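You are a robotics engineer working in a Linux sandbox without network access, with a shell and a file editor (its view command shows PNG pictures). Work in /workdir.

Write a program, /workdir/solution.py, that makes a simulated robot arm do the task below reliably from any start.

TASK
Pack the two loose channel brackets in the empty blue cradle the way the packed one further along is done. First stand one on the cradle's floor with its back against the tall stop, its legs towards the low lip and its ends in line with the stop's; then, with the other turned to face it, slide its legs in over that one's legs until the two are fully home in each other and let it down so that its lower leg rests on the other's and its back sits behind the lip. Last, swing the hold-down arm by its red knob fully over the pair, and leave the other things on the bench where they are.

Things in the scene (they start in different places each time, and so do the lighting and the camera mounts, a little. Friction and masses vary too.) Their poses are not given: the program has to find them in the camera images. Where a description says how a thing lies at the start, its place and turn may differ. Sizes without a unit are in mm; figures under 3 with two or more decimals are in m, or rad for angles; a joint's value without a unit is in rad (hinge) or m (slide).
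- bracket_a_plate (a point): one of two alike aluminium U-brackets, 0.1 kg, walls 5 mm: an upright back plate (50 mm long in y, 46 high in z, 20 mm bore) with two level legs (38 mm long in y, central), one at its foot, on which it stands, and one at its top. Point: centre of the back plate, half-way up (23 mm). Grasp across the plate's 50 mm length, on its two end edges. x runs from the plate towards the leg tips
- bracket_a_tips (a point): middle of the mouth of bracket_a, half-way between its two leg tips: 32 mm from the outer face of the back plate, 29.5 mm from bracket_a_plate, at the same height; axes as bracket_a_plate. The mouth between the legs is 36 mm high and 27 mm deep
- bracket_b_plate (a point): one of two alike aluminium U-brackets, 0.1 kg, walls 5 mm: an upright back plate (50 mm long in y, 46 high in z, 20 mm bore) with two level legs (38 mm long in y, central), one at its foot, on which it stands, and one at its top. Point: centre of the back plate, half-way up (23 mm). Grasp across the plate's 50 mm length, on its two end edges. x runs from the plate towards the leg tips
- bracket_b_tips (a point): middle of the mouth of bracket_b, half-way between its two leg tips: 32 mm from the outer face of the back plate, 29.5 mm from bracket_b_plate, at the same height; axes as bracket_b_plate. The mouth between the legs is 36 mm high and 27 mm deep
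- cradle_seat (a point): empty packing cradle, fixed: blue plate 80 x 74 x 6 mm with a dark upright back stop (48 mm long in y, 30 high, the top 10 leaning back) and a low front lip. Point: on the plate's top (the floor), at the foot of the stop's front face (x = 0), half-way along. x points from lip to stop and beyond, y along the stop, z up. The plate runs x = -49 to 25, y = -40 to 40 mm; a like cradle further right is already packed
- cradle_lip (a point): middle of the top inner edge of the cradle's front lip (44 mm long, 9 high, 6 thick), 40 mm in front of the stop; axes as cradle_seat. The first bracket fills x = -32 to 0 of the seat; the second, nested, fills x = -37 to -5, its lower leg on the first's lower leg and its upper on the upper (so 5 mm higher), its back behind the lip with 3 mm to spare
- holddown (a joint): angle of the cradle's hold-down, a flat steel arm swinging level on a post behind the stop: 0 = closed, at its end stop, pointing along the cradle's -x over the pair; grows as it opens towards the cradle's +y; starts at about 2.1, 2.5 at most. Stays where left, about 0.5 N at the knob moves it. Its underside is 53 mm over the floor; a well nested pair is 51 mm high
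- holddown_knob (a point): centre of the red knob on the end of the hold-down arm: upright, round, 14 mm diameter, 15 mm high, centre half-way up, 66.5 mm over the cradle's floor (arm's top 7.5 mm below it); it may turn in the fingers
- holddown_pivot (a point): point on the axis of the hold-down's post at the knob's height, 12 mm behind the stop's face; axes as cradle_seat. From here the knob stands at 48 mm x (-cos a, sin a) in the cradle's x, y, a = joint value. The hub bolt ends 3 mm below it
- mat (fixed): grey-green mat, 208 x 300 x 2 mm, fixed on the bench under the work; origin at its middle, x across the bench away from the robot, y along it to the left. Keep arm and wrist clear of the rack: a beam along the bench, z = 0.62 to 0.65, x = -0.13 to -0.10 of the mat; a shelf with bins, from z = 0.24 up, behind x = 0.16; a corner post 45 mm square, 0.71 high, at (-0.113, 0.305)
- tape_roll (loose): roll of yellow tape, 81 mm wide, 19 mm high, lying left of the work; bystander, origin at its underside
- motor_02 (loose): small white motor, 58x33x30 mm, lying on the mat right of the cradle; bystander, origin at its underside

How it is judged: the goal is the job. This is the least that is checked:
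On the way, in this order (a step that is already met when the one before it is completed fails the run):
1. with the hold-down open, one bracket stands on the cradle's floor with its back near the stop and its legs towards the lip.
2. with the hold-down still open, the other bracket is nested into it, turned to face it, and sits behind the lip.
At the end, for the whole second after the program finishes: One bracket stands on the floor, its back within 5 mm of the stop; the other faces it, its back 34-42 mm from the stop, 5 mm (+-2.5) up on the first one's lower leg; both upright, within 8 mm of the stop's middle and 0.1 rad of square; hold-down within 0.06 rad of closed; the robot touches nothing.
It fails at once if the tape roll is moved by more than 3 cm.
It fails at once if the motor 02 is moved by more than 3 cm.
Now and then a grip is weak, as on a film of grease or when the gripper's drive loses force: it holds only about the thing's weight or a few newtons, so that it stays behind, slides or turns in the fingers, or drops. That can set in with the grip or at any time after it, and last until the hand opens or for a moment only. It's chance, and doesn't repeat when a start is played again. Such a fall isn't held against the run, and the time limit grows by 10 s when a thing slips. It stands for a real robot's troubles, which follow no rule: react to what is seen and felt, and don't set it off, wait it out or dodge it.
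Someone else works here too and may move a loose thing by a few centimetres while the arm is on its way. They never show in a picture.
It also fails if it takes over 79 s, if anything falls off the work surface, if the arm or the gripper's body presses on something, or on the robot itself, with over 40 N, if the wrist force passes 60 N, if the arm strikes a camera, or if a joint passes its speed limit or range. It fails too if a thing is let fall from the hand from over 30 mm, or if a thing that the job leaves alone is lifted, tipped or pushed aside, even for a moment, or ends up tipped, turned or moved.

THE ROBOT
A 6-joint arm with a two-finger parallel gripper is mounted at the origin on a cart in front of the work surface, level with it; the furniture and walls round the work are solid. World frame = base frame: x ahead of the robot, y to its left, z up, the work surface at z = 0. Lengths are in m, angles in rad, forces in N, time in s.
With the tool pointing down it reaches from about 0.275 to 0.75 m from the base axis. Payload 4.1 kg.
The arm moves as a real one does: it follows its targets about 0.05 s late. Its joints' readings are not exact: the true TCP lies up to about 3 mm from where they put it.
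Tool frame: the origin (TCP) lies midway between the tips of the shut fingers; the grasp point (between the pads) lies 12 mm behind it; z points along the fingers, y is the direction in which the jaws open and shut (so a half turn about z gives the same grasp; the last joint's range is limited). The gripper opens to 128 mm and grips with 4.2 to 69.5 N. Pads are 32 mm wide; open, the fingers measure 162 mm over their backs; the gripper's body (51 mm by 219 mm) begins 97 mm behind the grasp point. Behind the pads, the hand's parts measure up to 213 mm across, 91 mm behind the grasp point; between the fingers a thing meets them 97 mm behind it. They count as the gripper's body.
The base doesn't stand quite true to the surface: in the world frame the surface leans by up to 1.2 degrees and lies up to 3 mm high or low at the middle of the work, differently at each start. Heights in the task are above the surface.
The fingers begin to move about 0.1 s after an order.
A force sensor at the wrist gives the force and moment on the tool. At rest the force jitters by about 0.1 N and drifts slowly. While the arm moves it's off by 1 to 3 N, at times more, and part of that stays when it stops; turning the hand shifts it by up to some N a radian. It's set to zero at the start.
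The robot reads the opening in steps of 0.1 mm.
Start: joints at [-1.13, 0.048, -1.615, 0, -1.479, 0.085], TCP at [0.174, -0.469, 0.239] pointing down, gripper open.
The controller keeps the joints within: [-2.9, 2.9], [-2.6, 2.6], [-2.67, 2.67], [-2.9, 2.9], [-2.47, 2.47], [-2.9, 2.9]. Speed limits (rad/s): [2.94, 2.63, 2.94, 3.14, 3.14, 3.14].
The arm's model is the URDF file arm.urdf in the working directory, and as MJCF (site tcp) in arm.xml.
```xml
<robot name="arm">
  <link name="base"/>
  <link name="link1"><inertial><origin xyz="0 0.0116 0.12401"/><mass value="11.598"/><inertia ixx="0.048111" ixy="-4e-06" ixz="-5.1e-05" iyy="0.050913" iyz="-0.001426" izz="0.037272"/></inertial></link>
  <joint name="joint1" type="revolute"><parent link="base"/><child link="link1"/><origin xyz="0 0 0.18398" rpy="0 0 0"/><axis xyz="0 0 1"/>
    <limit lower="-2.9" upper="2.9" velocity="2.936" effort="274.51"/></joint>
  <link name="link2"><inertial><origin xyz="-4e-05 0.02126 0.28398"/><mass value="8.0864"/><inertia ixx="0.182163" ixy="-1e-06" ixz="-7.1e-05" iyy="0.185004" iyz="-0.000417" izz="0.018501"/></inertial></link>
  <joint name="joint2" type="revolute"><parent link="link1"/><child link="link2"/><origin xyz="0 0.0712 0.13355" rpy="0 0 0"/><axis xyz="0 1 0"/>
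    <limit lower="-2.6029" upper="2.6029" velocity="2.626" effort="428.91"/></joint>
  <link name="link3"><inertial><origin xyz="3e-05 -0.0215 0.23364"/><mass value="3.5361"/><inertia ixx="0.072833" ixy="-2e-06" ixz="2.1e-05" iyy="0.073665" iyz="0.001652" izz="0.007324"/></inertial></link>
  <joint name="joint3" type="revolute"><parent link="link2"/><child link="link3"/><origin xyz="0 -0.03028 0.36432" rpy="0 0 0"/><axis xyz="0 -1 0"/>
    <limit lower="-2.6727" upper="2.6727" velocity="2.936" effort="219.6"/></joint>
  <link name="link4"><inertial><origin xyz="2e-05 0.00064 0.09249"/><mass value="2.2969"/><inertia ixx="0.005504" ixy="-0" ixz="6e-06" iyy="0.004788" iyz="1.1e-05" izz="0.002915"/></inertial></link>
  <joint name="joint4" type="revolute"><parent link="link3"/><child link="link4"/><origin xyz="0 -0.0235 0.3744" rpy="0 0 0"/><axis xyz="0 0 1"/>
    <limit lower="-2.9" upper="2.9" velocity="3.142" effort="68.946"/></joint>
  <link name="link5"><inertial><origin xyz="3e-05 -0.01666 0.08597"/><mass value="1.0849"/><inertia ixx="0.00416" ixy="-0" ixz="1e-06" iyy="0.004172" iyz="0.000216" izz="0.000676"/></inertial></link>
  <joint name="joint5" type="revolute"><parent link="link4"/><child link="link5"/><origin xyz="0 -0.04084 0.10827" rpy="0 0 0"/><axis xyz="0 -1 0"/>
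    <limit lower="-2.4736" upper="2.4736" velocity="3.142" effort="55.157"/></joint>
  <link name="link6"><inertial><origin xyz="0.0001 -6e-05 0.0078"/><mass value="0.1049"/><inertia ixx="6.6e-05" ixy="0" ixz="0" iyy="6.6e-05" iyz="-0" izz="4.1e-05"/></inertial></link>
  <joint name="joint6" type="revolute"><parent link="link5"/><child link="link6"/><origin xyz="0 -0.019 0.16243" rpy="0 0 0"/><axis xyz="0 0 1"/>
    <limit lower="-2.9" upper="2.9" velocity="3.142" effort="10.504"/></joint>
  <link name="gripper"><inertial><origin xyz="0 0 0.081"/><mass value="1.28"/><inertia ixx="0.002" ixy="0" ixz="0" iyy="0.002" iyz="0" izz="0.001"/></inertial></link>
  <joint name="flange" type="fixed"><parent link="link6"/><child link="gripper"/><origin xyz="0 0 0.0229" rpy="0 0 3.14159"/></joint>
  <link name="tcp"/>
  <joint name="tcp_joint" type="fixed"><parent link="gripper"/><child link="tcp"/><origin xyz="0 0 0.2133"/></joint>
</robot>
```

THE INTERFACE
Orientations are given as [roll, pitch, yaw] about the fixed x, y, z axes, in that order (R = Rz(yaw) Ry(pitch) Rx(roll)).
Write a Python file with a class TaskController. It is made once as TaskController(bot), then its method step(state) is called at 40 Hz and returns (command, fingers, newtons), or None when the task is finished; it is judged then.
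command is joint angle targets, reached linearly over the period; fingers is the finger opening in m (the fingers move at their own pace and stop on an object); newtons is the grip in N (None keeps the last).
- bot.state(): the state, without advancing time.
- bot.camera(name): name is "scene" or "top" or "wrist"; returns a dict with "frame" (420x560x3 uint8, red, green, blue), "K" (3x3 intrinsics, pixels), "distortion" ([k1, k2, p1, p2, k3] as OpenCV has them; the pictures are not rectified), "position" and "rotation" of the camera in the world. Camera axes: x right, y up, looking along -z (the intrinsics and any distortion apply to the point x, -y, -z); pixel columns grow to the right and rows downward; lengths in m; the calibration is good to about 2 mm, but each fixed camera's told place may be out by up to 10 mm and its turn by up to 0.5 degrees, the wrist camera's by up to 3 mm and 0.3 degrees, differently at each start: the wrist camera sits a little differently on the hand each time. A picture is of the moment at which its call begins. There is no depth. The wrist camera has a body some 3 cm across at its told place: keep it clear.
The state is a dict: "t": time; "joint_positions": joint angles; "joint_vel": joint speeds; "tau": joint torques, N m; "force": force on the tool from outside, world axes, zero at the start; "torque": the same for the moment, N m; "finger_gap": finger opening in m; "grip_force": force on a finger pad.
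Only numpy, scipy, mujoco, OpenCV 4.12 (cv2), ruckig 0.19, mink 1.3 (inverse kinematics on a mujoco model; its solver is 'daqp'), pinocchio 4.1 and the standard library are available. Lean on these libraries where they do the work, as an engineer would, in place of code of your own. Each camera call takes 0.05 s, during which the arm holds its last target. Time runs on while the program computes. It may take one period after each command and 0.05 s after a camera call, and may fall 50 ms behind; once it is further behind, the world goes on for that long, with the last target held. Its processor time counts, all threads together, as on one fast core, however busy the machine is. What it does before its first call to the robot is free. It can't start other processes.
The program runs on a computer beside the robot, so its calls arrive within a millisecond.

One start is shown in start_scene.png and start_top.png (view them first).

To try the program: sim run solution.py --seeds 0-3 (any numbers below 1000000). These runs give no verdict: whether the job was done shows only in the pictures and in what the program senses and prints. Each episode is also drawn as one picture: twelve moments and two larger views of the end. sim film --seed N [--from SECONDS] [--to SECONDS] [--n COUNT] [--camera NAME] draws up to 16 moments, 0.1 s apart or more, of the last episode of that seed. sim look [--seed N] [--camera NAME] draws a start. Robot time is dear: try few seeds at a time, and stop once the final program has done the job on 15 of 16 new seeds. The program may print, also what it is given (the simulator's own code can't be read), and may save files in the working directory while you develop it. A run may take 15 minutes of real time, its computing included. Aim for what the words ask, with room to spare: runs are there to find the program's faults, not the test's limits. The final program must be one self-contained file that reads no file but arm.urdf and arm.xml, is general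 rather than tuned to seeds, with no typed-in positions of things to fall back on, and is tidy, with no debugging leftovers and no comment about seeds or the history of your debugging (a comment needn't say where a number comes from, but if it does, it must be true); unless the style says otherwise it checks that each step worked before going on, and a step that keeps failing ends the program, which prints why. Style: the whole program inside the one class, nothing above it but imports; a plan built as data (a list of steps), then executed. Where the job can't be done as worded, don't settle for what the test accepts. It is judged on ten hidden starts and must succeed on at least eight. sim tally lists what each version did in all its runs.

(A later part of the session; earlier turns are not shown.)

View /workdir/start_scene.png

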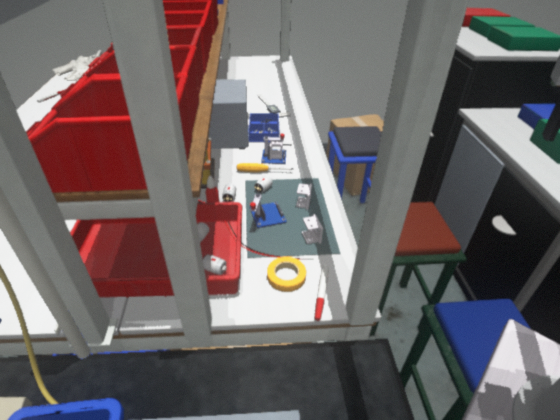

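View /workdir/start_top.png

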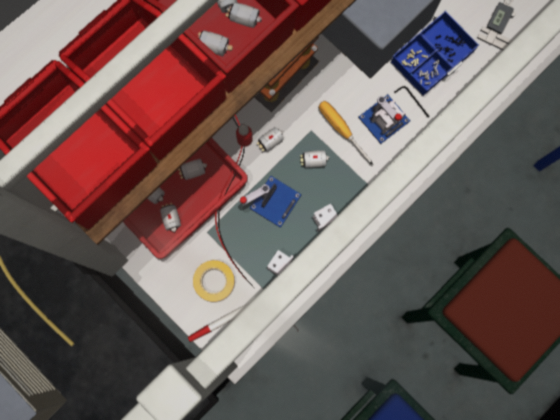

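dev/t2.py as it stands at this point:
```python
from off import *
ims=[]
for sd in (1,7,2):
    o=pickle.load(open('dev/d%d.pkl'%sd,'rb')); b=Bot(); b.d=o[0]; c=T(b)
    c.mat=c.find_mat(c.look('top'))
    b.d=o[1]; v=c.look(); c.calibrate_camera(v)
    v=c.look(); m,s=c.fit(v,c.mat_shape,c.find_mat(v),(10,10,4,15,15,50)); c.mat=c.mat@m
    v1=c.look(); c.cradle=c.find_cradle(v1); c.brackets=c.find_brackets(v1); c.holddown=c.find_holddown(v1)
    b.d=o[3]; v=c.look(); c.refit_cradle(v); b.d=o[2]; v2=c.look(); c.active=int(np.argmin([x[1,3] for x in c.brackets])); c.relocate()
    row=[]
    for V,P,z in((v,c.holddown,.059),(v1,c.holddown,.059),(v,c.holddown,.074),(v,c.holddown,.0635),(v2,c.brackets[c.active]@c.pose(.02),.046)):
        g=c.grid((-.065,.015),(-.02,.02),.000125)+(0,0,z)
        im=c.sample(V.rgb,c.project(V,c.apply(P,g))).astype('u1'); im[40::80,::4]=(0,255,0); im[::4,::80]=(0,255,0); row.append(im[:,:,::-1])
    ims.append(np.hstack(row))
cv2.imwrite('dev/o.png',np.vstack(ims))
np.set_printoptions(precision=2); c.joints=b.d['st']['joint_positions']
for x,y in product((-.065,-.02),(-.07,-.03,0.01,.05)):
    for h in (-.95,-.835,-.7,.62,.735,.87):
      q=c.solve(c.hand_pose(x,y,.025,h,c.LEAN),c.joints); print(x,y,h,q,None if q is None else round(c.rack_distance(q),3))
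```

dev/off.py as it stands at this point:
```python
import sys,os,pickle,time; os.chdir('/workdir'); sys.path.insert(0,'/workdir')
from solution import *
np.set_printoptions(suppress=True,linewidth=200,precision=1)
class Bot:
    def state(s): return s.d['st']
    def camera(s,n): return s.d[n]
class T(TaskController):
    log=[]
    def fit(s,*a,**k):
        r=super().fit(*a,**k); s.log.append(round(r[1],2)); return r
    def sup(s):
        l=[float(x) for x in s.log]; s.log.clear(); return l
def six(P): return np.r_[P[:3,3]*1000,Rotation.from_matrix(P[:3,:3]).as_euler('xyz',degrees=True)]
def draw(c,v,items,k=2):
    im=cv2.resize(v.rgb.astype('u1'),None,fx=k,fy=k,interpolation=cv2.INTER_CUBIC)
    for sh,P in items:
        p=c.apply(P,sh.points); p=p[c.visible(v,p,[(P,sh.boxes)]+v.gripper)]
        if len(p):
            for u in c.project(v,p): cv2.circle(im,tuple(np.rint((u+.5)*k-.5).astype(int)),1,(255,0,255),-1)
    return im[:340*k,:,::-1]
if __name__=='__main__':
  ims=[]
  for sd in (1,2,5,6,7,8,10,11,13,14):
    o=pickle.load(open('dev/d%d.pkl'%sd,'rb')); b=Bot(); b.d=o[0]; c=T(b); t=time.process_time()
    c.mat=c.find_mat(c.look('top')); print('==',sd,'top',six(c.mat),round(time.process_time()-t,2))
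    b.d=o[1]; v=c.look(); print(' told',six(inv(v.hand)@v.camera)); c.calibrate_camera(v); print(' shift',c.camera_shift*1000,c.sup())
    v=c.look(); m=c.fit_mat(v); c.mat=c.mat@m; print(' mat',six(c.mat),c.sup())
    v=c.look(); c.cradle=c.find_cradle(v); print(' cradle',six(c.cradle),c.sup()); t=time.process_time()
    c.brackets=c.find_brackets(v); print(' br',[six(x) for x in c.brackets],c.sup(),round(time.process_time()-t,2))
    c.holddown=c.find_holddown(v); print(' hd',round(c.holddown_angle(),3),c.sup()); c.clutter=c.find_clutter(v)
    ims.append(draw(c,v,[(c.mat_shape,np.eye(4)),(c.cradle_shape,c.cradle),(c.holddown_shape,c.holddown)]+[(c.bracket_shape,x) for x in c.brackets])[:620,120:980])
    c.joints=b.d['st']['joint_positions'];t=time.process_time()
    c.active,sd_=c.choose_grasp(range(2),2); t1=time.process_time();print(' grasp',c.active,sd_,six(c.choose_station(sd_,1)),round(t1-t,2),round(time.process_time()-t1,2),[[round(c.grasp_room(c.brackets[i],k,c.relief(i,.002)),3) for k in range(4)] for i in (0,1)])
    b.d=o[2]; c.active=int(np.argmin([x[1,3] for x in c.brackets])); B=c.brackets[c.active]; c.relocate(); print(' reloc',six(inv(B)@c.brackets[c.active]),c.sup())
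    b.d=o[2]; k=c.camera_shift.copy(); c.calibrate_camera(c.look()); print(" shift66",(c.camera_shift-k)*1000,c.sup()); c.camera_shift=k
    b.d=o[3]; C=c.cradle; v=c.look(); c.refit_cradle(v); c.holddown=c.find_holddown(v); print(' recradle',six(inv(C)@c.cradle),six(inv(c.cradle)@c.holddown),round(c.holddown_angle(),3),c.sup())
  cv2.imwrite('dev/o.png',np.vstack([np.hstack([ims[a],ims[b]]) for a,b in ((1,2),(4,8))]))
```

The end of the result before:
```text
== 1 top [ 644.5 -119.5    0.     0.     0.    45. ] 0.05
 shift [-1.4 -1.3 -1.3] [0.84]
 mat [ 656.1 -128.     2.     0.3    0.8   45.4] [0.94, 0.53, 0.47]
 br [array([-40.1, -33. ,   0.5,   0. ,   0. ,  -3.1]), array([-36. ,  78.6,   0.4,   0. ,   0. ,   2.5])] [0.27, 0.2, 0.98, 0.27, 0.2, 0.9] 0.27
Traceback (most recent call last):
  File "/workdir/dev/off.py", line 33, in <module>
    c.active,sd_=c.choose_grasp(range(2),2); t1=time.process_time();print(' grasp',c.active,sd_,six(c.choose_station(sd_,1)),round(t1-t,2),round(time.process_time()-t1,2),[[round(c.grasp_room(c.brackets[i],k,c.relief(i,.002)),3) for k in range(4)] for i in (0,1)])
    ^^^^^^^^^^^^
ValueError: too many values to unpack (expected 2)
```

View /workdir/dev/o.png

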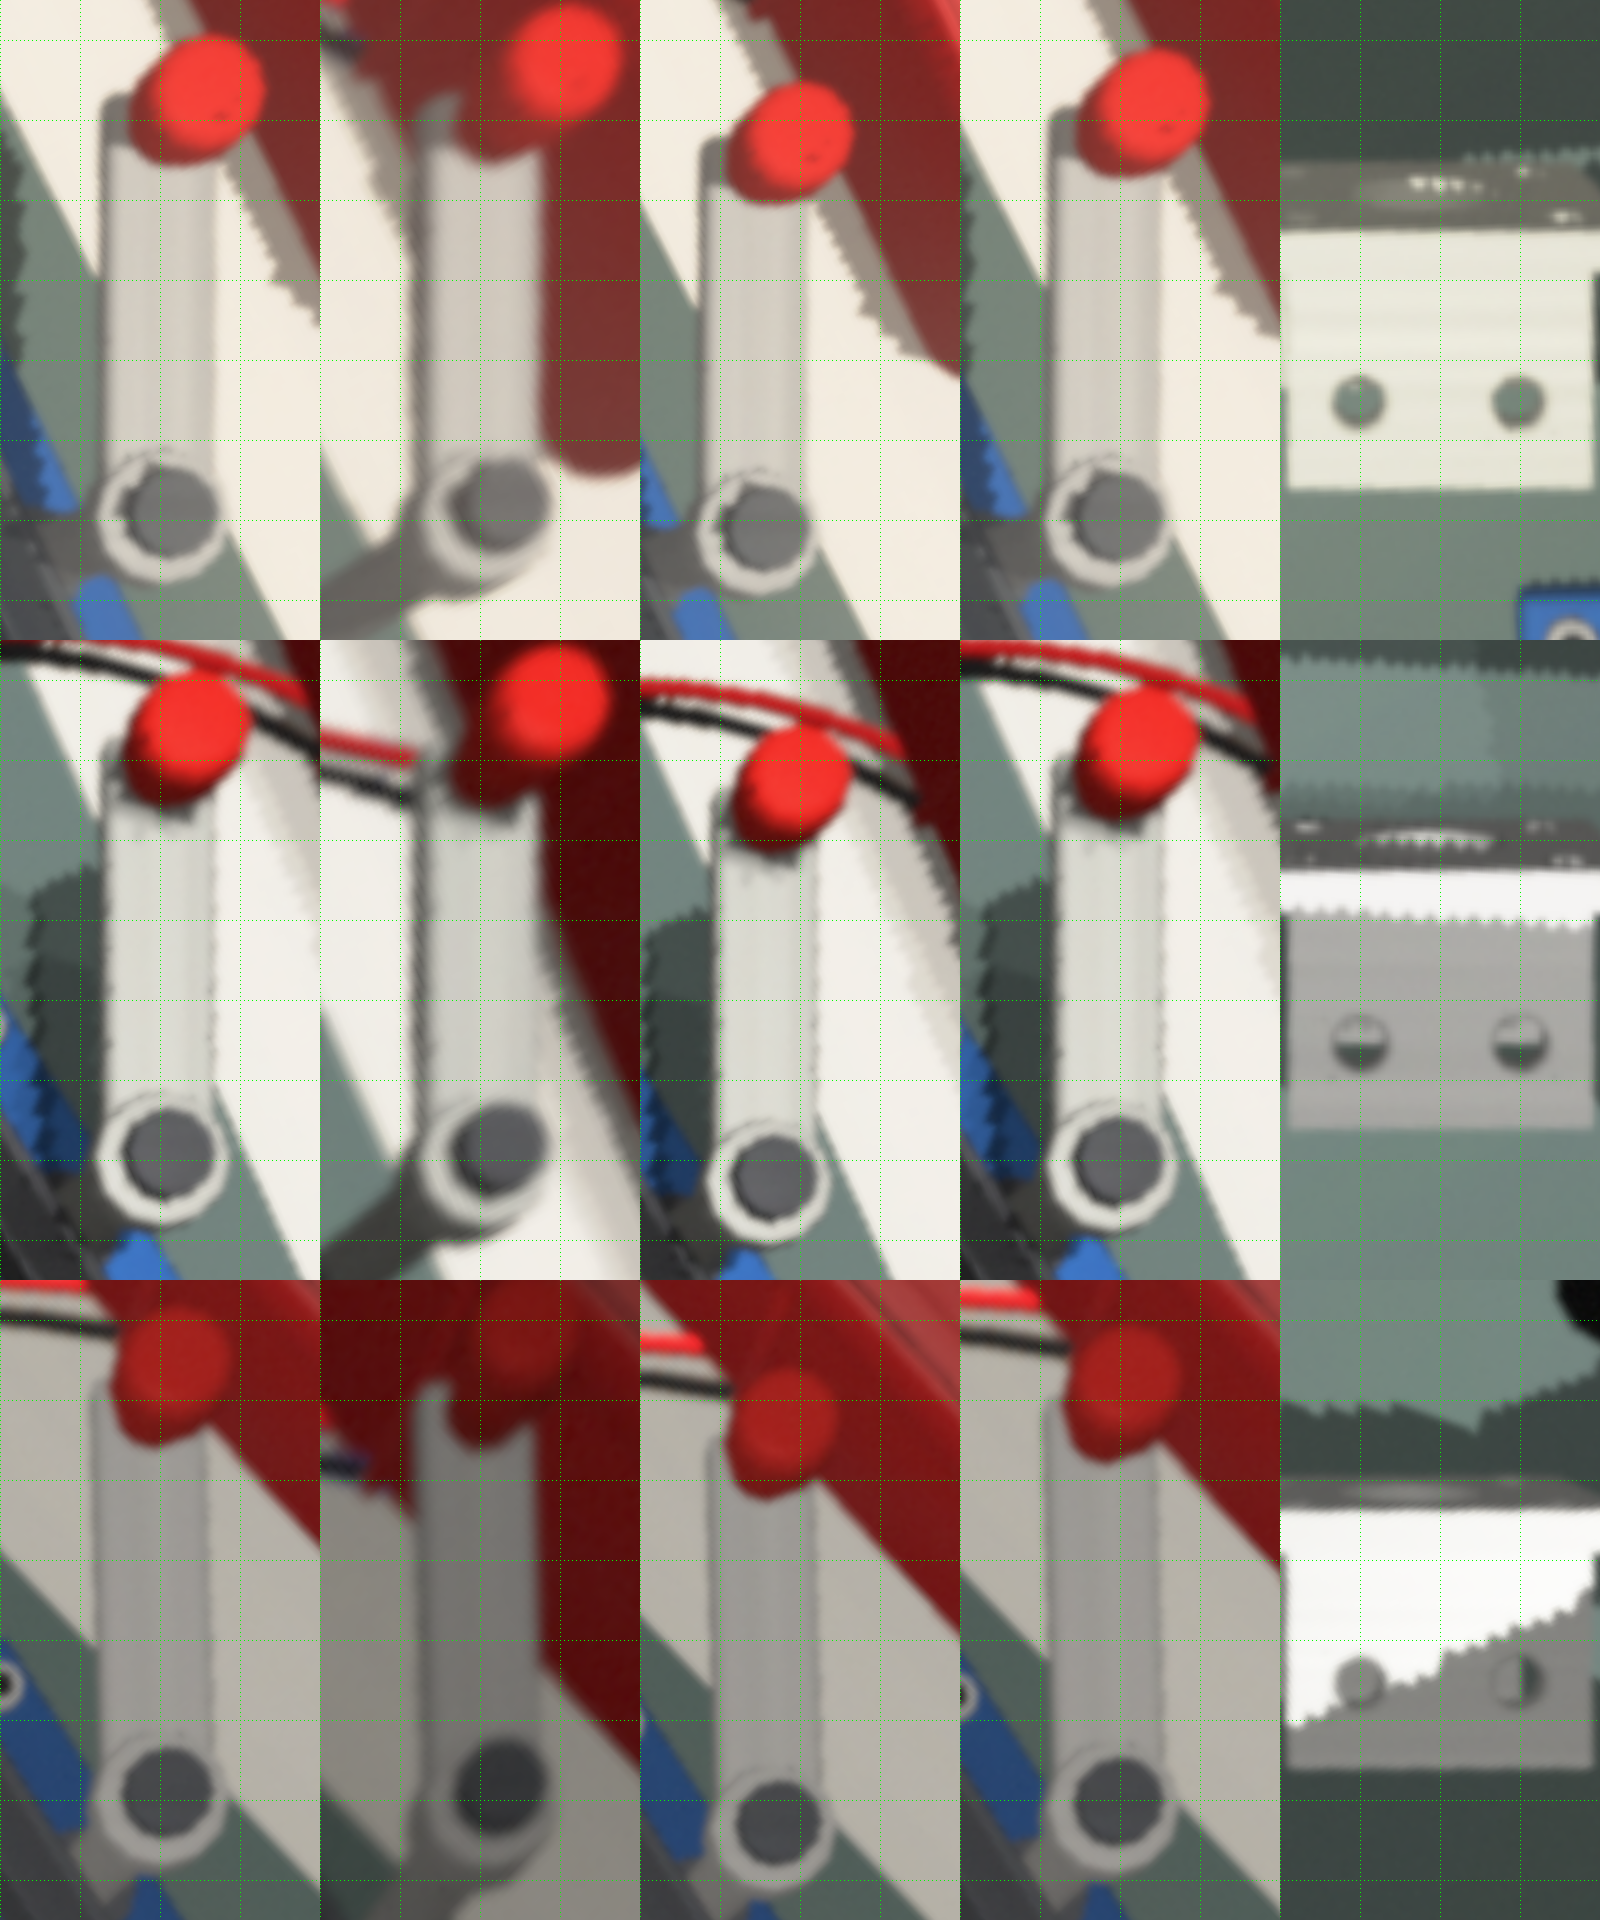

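```bash
cd /workdir; sed -i 's/c.active,sd_=/c.active,sd_,ln=/; s/c.brackets\[i\],k,/c.brackets[i],k,ln,/' dev/off.py
cat >> dev/off.py <<'E'
  np.set_printoptions(precision=2)
  fp=c.hand_pose(-0.26, 0.17, 0.17, 0.6, c.LEANS[0]); x,y=(c.mat@fp)[:2,3]; q=c.solve(fp,[np.arctan2(y,x)-.4,*c.FLIPPED_POSTURE]); q0=o[0]['st']['joint_positions']
  for qq in np.linspace(q0,q,9): print('path',qq,c.hand(qq)[:3,3],c.rack_distance(qq))
E
python dev/off.py | grep -E '==|shift|br|mat|grasp|path'
cat > dev/wrap.txt <<'E'


import pickle as _pk, sys as _sys
_Base = TaskController
def _six(P): return np.round(np.r_[P[:3,3]*1000,Rotation.from_matrix(P[:3,:3]).as_euler('xyz',degrees=True)],1).tolist()
class TaskController(_Base):
    def __init__(s, bot):
        s.L=[]; s.V=[]; s.S=[]; super().__init__(bot)
    def note(s,*a): s.L.append('%.2f '%s.state['t']+' '.join(map(str,a)))
    def step(s, st):
        try: r=super().step(st)
        except Exception:
            import traceback; print(traceback.format_exc()); r=None
        s.S.append((st,s.joints.copy(),s.opening))
        if st['t']>88: r=None
        if r is None:
            import time
            _pk.dump(dict(L=s.L,S=s.S,mat=s.mat,V=[{**vars(v),'rgb':v.rgb.astype('u1')} for v in s.V]),open('/workdir/dev/new_%d.pkl'%(time.time()*1000%1e9),'wb'))
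        return r
    def look(s,name='wrist'):
        v=super().look(name); v.fits=[]; v.t=s.state['t']; v.who=_sys._getframe(1).f_code.co_name; v.known=dict(mat=s.mat,cradle=s.cradle,holddown=s.holddown,brackets=list(s.brackets),active=s.active,in_hand=s.in_hand); s.V.append(v); return v
    def fit(s,view,shape,guess,*a,**k):
        r=super().fit(view,shape,guess,*a,**k)
        n=[k for k,x in vars(s).items() if x is shape]; view.fits.append((n[0] if n else 'tips',guess,r[0],r[1])); return r
    def shut(s,*a):
        yield from super().shut(*a); s.note('shut',s.state['finger_gap'],round(s.state['grip_force'],1),np.round(s.force(),1))
    def touch(s,d,*a):
        h=s.hand(); f=s.force(); m=0
        for _ in super().touch(d,*a): yield; m=max(m,norm(s.force()-f))
        s.note('touch',np.round(d,0),'went %.1f peak %.1f'%(norm((s.hand()-h)[:3,3])*1000,m),np.round(s.force()-f,1))
    def measure_grip(s):
        a=s.in_hand; v=yield from super().measure_grip(); s.note('grip',_six(inv(a)@s.in_hand),round(max(f[3] for f in v.fits),2)); return v
    def relocate(s):
        a=s.brackets[s.active]; r=super().relocate(); s.note('reloc',_six(inv(a)@s.brackets[s.active]),round(s.V[-1].fits[0][3],2)); return r
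    def survey(s):
        yield from super().survey(); s.note('survey',[_six(b) for b in s.brackets],round(s.holddown_angle(),2),'post',np.round(s.apply(s.mat@s.rack,(-.113,.305,0)),3),_six(s.rack))
    def inspect_cradle(s):
        super().inspect_cradle(); s.note('inspect',[_six(inv(s.cradle)@b) for b in s.brackets if s.over_cradle(b)],'hd %.3f'%s.holddown_angle(),[(f[0][0],round(float(f[3]),2)) for f in s.V[-1].fits if f[0][0]!='h'])
E
cat > dev/run.sh <<'E'
cd /workdir; cat solution.py dev/wrap.txt ${EXTRA:-} > dev/logged.py
for s in "$@"; do sim run dev/logged.py --seeds $s | grep -v -E '^1 run|printed:'; mv dev/new_*.pkl dev/r$s.pkl; done
E
cat > dev/show.py <<'E'
from off import *
d=pickle.load(open('dev/r%s.pkl'%sys.argv[1],'rb')); b=Bot(); b.d={'st':d['S'][0][0]}; c=T(b)
if len(sys.argv)==2: print('\n'.join(d['L'])); print([(i,round(v['t'],1),v['who'][:7]) for i,v in enumerate(d['V'])])
else:
    ims=[]
    for i in sys.argv[2:]:
        v=SimpleNamespace(**d['V'][int(i)]); best={}
        for n,g,P,s in v.fits:
            if n!='tips' and s>best.get(n,(0,-1))[1]: best[n]=(P,s)
        im=cv2.resize(draw(c,v,[(getattr(c,n),P) for n,(P,s) in best.items()]),None,fx=.7,fy=.7,interpolation=cv2.INTER_AREA)
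        cv2.putText(im,'%s %.1f %s %s'%(i,v.t,v.who,[(n[:4],round(float(s),2)) for n,(P,s) in best.items()]),(5,15),0,.5,(0,255,0)); ims.append(im)
    if len(ims)%2: ims.append(ims[0]*0)
    cv2.imwrite('dev/o.png',np.vstack([np.hstack(ims[k:k+2]) for k in range(0,len(ims),2)]))
E
```

```text
== 1 top [ 644.5 -119.5    0.     0.     0.    45. ] 0.05
 shift [-1.4 -1.3 -1.3] [0.84]
 mat [ 656.1 -128.     2.     0.3    0.8   45.4] [0.94, 0.53, 0.47]
 br [array([-40.1, -33. ,   0.5,   0. ,   0. ,  -3.1]), array([-36. ,  78.6,   0.4,   0. ,   0. ,   2.5])] [0.27, 0.2, 0.98, 0.27, 0.2, 0.9] 0.29
 grasp 0 0 [-40.  -30.    0.    0.    0.  -47.9] 0.01 0.01 [[0.085, -1, -1, -1], [0.084, -1, -1, -1]]
 shift66 [ 0.4 -0.   0.1] [0.8]
== 2 top [ 652.5 -127.5    0.     0.     0.    45. ] 0.05
 shift [-1.9  1.4 -0.5] [0.89]
 mat [ 647.  -127.5    0.5    0.2   -0.7   44.2] [0.95, 0.49, 0.47]
 br [array([-39.6, -42.7,   0.5,   0. ,   0. , -24.1]), array([-41. , 103.3,   0.3,   0. ,   0.1,   9. ])] [0.4, 0.49, 0.99, 0.4, 0.49, 0.22, 0.88] 0.29
 grasp 0 0 [-55.  -45.    0.    0.    0.  -47.9] 0.01 0.01 [[0.099, 0.012, -1, -1], [0.069, -1, -1, -1]]
 shift66 [-0.  -0.1  0.4] [0.91]
== 5 top [ 665.5 -144.5    0.     0.     0.    45. ] 0.05
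 shift [ 3.9  0.3 -4.6] [0.88]
 mat [ 674.8 -138.8   -5.     0.5   -0.6   44.4] [0.93, 0.52, 0.49]
 br [array([-38.9, -30.3,   0.5,   0. ,   0. , -18.1]), array([-46.4, 119.5,   0.2,   0. ,  -0. ,  24.1])] [0.23, 0.35, 0.98, 0.23, 0.35, 0.2, 0.37, 0.21, 0.83, 0.71, 0.26, 0.76, 0.19, 0.2, 0.0, 0.21, 0.2, 0.0, 0.17, 0.29, 0.19, 0.29, 0.0] 0.45
 grasp 0 0 [-40.  -30.    0.    0.    0.  -47.9] 0.01 0.0 [[0.104, -1, -1, -1], [0.083, -1, -1, -1]]
 shift66 [-1.   1.3  4.2] [0.9]
== 6 top [ 662.5 -125.5    0.     0.     0.    45. ] 0.05
 shift [ 0.1  1.7 -3.5] [0.98]
 mat [ 665.  -119.1    3.6    0.5    0.3   44.8] [0.97, 0.39, 0.41]
 br [array([-46.7, -18.6,   0.4,   0. ,   0. ,  24.1]), array([-34.3,  86.8,   0.6,   0. ,   0.1,  19.7])] [0.24, 0.42, 0.92, 0.24, 0.42, 0.93] 0.26
 grasp 1 0 [-40.   60.    0.    0.    0.  -47.9] 0.01 0.02 [[0.073, -1, -1, -1], [0.102, -1, -1, -1]]
 shift66 [0. 0. 0.] [0.9]
== 7 top [ 648.5 -131.5    0.     0.     0.    45. ] 0.04
 shift [-0.1  0.1 -1.8] [0.97]
 mat [ 649.  -129.6    1.8    0.    -0.8   44.7] [0.95, 0.56, 0.51]
 br [array([-41.4, -43. ,   0.3,   0. ,   0. ,   3.4]), array([-31.9,  89.8,   0.4,   0. ,   0. , -15.3])] [0.27, 0.31, 0.85, 0.93, 0.27, 0.31, 0.85, 0.26, 0.23, 0.52, 0.18, 0.3, 0.36, 0.38, 0.17, 0.26, 0.26, 0.0, 0.35, 0.27, 0.31, 0.24, 0.39, 0.17] 0.51
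 grasp 0 0 [-70.  -45.    0.    0.    0.  -47.9] 0.01 0.01 [[0.061, -1, -1, -1], [0.037, -1, -1, -1]]
 shift66 [ 0.1 -0.1  0.3] [0.92]
== 8 top [ 652.5 -127.5    0.     0.     0.    45. ] 0.04
 shift [-0.5  0.  -1.7] [0.85]
 mat [ 656.  -120.     1.4   -0.1    0.4   44.9] [0.97, 0.41, 0.57]
 br [array([-43.4, -57.9,   0.7,  -0. ,   0.1, -16.6]), array([-43.9,  93. ,   0.4,   0. ,  -0. ,  -5.2])] [0.37, 0.32, 0.98, 0.37, 0.32, 0.82, 0.29, 0.28, 0.23, 0.43, 0.23, 0.19, 0.21, 0.26, 0.22, 0.22, 0.18, 0.3, 0.18, 0.22, 0.21, 0.23, 0.3] 0.53
 grasp 0 0 [-40.  -60.    0.    0.    0.  -47.9] 0.01 0.0 [[0.095, -1, -1, -1], [0.056, -1, -1, -1]]
 shift66 [ 0.1 -0.1  0.2] [0.93]
== 10 top [ 661.5 -152.5    0.     0.     0.    45. ] 0.05
 shift [-1.5 -1.1  0.7] [0.9]
 mat [ 665.9 -151.7    2.7    0.7    0.2   44.5] [0.98, 0.98, 0.58]
 br [array([-37.4, -25.3,   0.4,  -0. ,   0. ,  29.9]), array([-38.3, 108.7,   0.4,   0. ,   0. , -11. ])] [0.19, 0.27, 0.87, 0.19, 0.27, 0.82, 0.45, 0.27, 0.19, 0.32, 0.25, 0.19, 0.15, 0.19, 0.19, 0.2, 0.35, 0.2, 0.12, 0.21, 0.22, 0.23, 0.16] 0.52
 grasp 0 0 [-55.  -30.    0.    0.    0.  -47.9] 0.01 0.01 [[0.051, -1, -1, -1], [0.028, -1, -1, -1]]
 shift66 [ 0.1 -0.1  0. ] [0.87]
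== 11 top [ 645.5 -128.5    0.     0.     0.    45. ] 0.05
 shift [-2.   2.   0.1] [0.99]
 mat [ 662.5 -125.4   -0.4   -0.8   -0.    44.2] [0.98, 0.4, 0.52]
 br [array([-28.9, 100.1,   0.2,   0. ,   0. ,   0.9]), array([-34.8, -44.6,   0.3,  -0. ,   0. ,  20. ])] [0.2, 0.26, 0.91, 0.2, 0.26, 0.92] 0.27
 grasp 1 0 [-40.  -45.    0.    0.    0.  -47.9] 0.01 0.0 [[0.06, -1, -1, -1], [0.068, -1, -1, -1]]
 shift66 [ 0.  -0.1  0.4] [0.96]
== 13 top [ 664.5 -111.5    0.     0.     0.    45. ] 0.05
 shift [ 0.4  2.5 -2.2] [0.91]
 mat [ 660.3 -112.5    2.2    0.4    0.    44.4] [0.93, 0.93, 0.35]
 br [array([-44.5, -46.1,   0.4,   0. ,   0. ,  -6.4]), array([-30.5, 118.4,   0.2,   0. ,   0. ,  22.2])] [0.24, 0.18, 0.95, 0.24, 0.18, 0.2, 0.22, 0.24, 0.25, 0.22, 0.17, 0.2, 0.78, 0.18, 0.43, 0.46, 0.19, 0.22, 0.4, 0.55, 0.36, 0.52, 0.51] 0.5
 grasp 0 0 [-40.  -45.    0.    0.    0.  -47.9] 0.02 0.0 [[0.093, -1, -1, -1], [0.078, -1, -1, -1]]
 shift66 [-0.1 -0.1  0.4] [0.91]
== 14 top [ 650.5 -112.2    0.     0.     0.    45.9] 0.05
 shift [-1.1  1.3 -1.4] [0.98]
 mat [ 639.3 -137.1    2.1   -0.    -0.1   45.3] [0.43, 0.84, 0.48]
 br [array([ -9.1, -32.2,   0.5,  -0.1,   0. ,   0.6]), array([-14.9,  90.7,   0.2,   0. ,  -0.1, -30. ])] [0.28, 0.2, 0.98, 0.28, 0.2, 0.8, 0.25, 0.57, 0.22, 0.29, 0.21, 0.24, 0.25, 0.41, 0.0, 0.0, 0.25, 0.42, 0.26, 0.28, 0.26, 0.29, 0.22] 0.5
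Traceback (most recent call last):
  File "/workdir/dev/off.py", line 33, in <module>
    c.active,sd_,ln=c.choose_grasp(range(2),2); t1=time.process_time();print(' grasp',c.active,sd_,six(c.choose_station(sd_,1)),round(t1-t,2),round(time.process_time()-t1,2),[[round(c.grasp_room(c.brackets[i],k,ln,c.relief(i,.002)),3) for k in range(4)] for i in (0,1)])
                                                                                                       ~~~~~~~~~~~~~~~~^^^^^^^
  File "/workdir/solution.py", line 258, in choose_station
    raise self.Fault("there is no free place to turn the bracket")
solution.TaskController.Fault: there is no free place to turn the bracket
```

```bash
cd /workdir; cat > dev/t2.py <<'E'
from off import *
ims=[]
class U(T):
    def fit(s,v,sh,*a,**k):
        r=super().fit(v,sh,*a,**k); s.last=(sh,r[0]); return r
for sd in (5,14):
    o=pickle.load(open('dev/d%d.pkl'%sd,'rb')); b=Bot(); b.d=o[0]; c=U(b)
    c.mat=c.find_mat(c.look('top'))
    b.d=o[1]; v=c.look(); c.calibrate_camera(v); l=c.last; print(v.gap,six(c.find_mat(v)))
    a=draw(c,v,[l,(c.mat_shape,c.fit_mat(v))],1)
    b.d=o[2]; v=c.look(); c.calibrate_camera(v)
    ims.append(np.hstack([a,draw(c,v,[c.last],1)]))
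cv2.imwrite('dev/o.png',cv2.resize(np.vstack(ims),None,fx=1.5,fy=1.5))
E
python dev/t2.py
```

View /workdir/dev/o.png

```text
0.127991 [14.1 -2.8  0.   0.   0.  -0. ]
0.127991 [-18.1 -10.5   0.    0.    0.   -0.9]
Traceback (most recent call last):
  File "/workdir/dev/t2.py", line 10, in <module>
    a=draw(c,v,[l,(c.mat_shape,c.fit_mat(v))],1)
                               ~~~~~~~~~^^^
  File "/workdir/solution.py", line 831, in fit_mat
    raise self.Fault("the mat's edges are not clear")
solution.TaskController.Fault: the mat's edges are not clear
```

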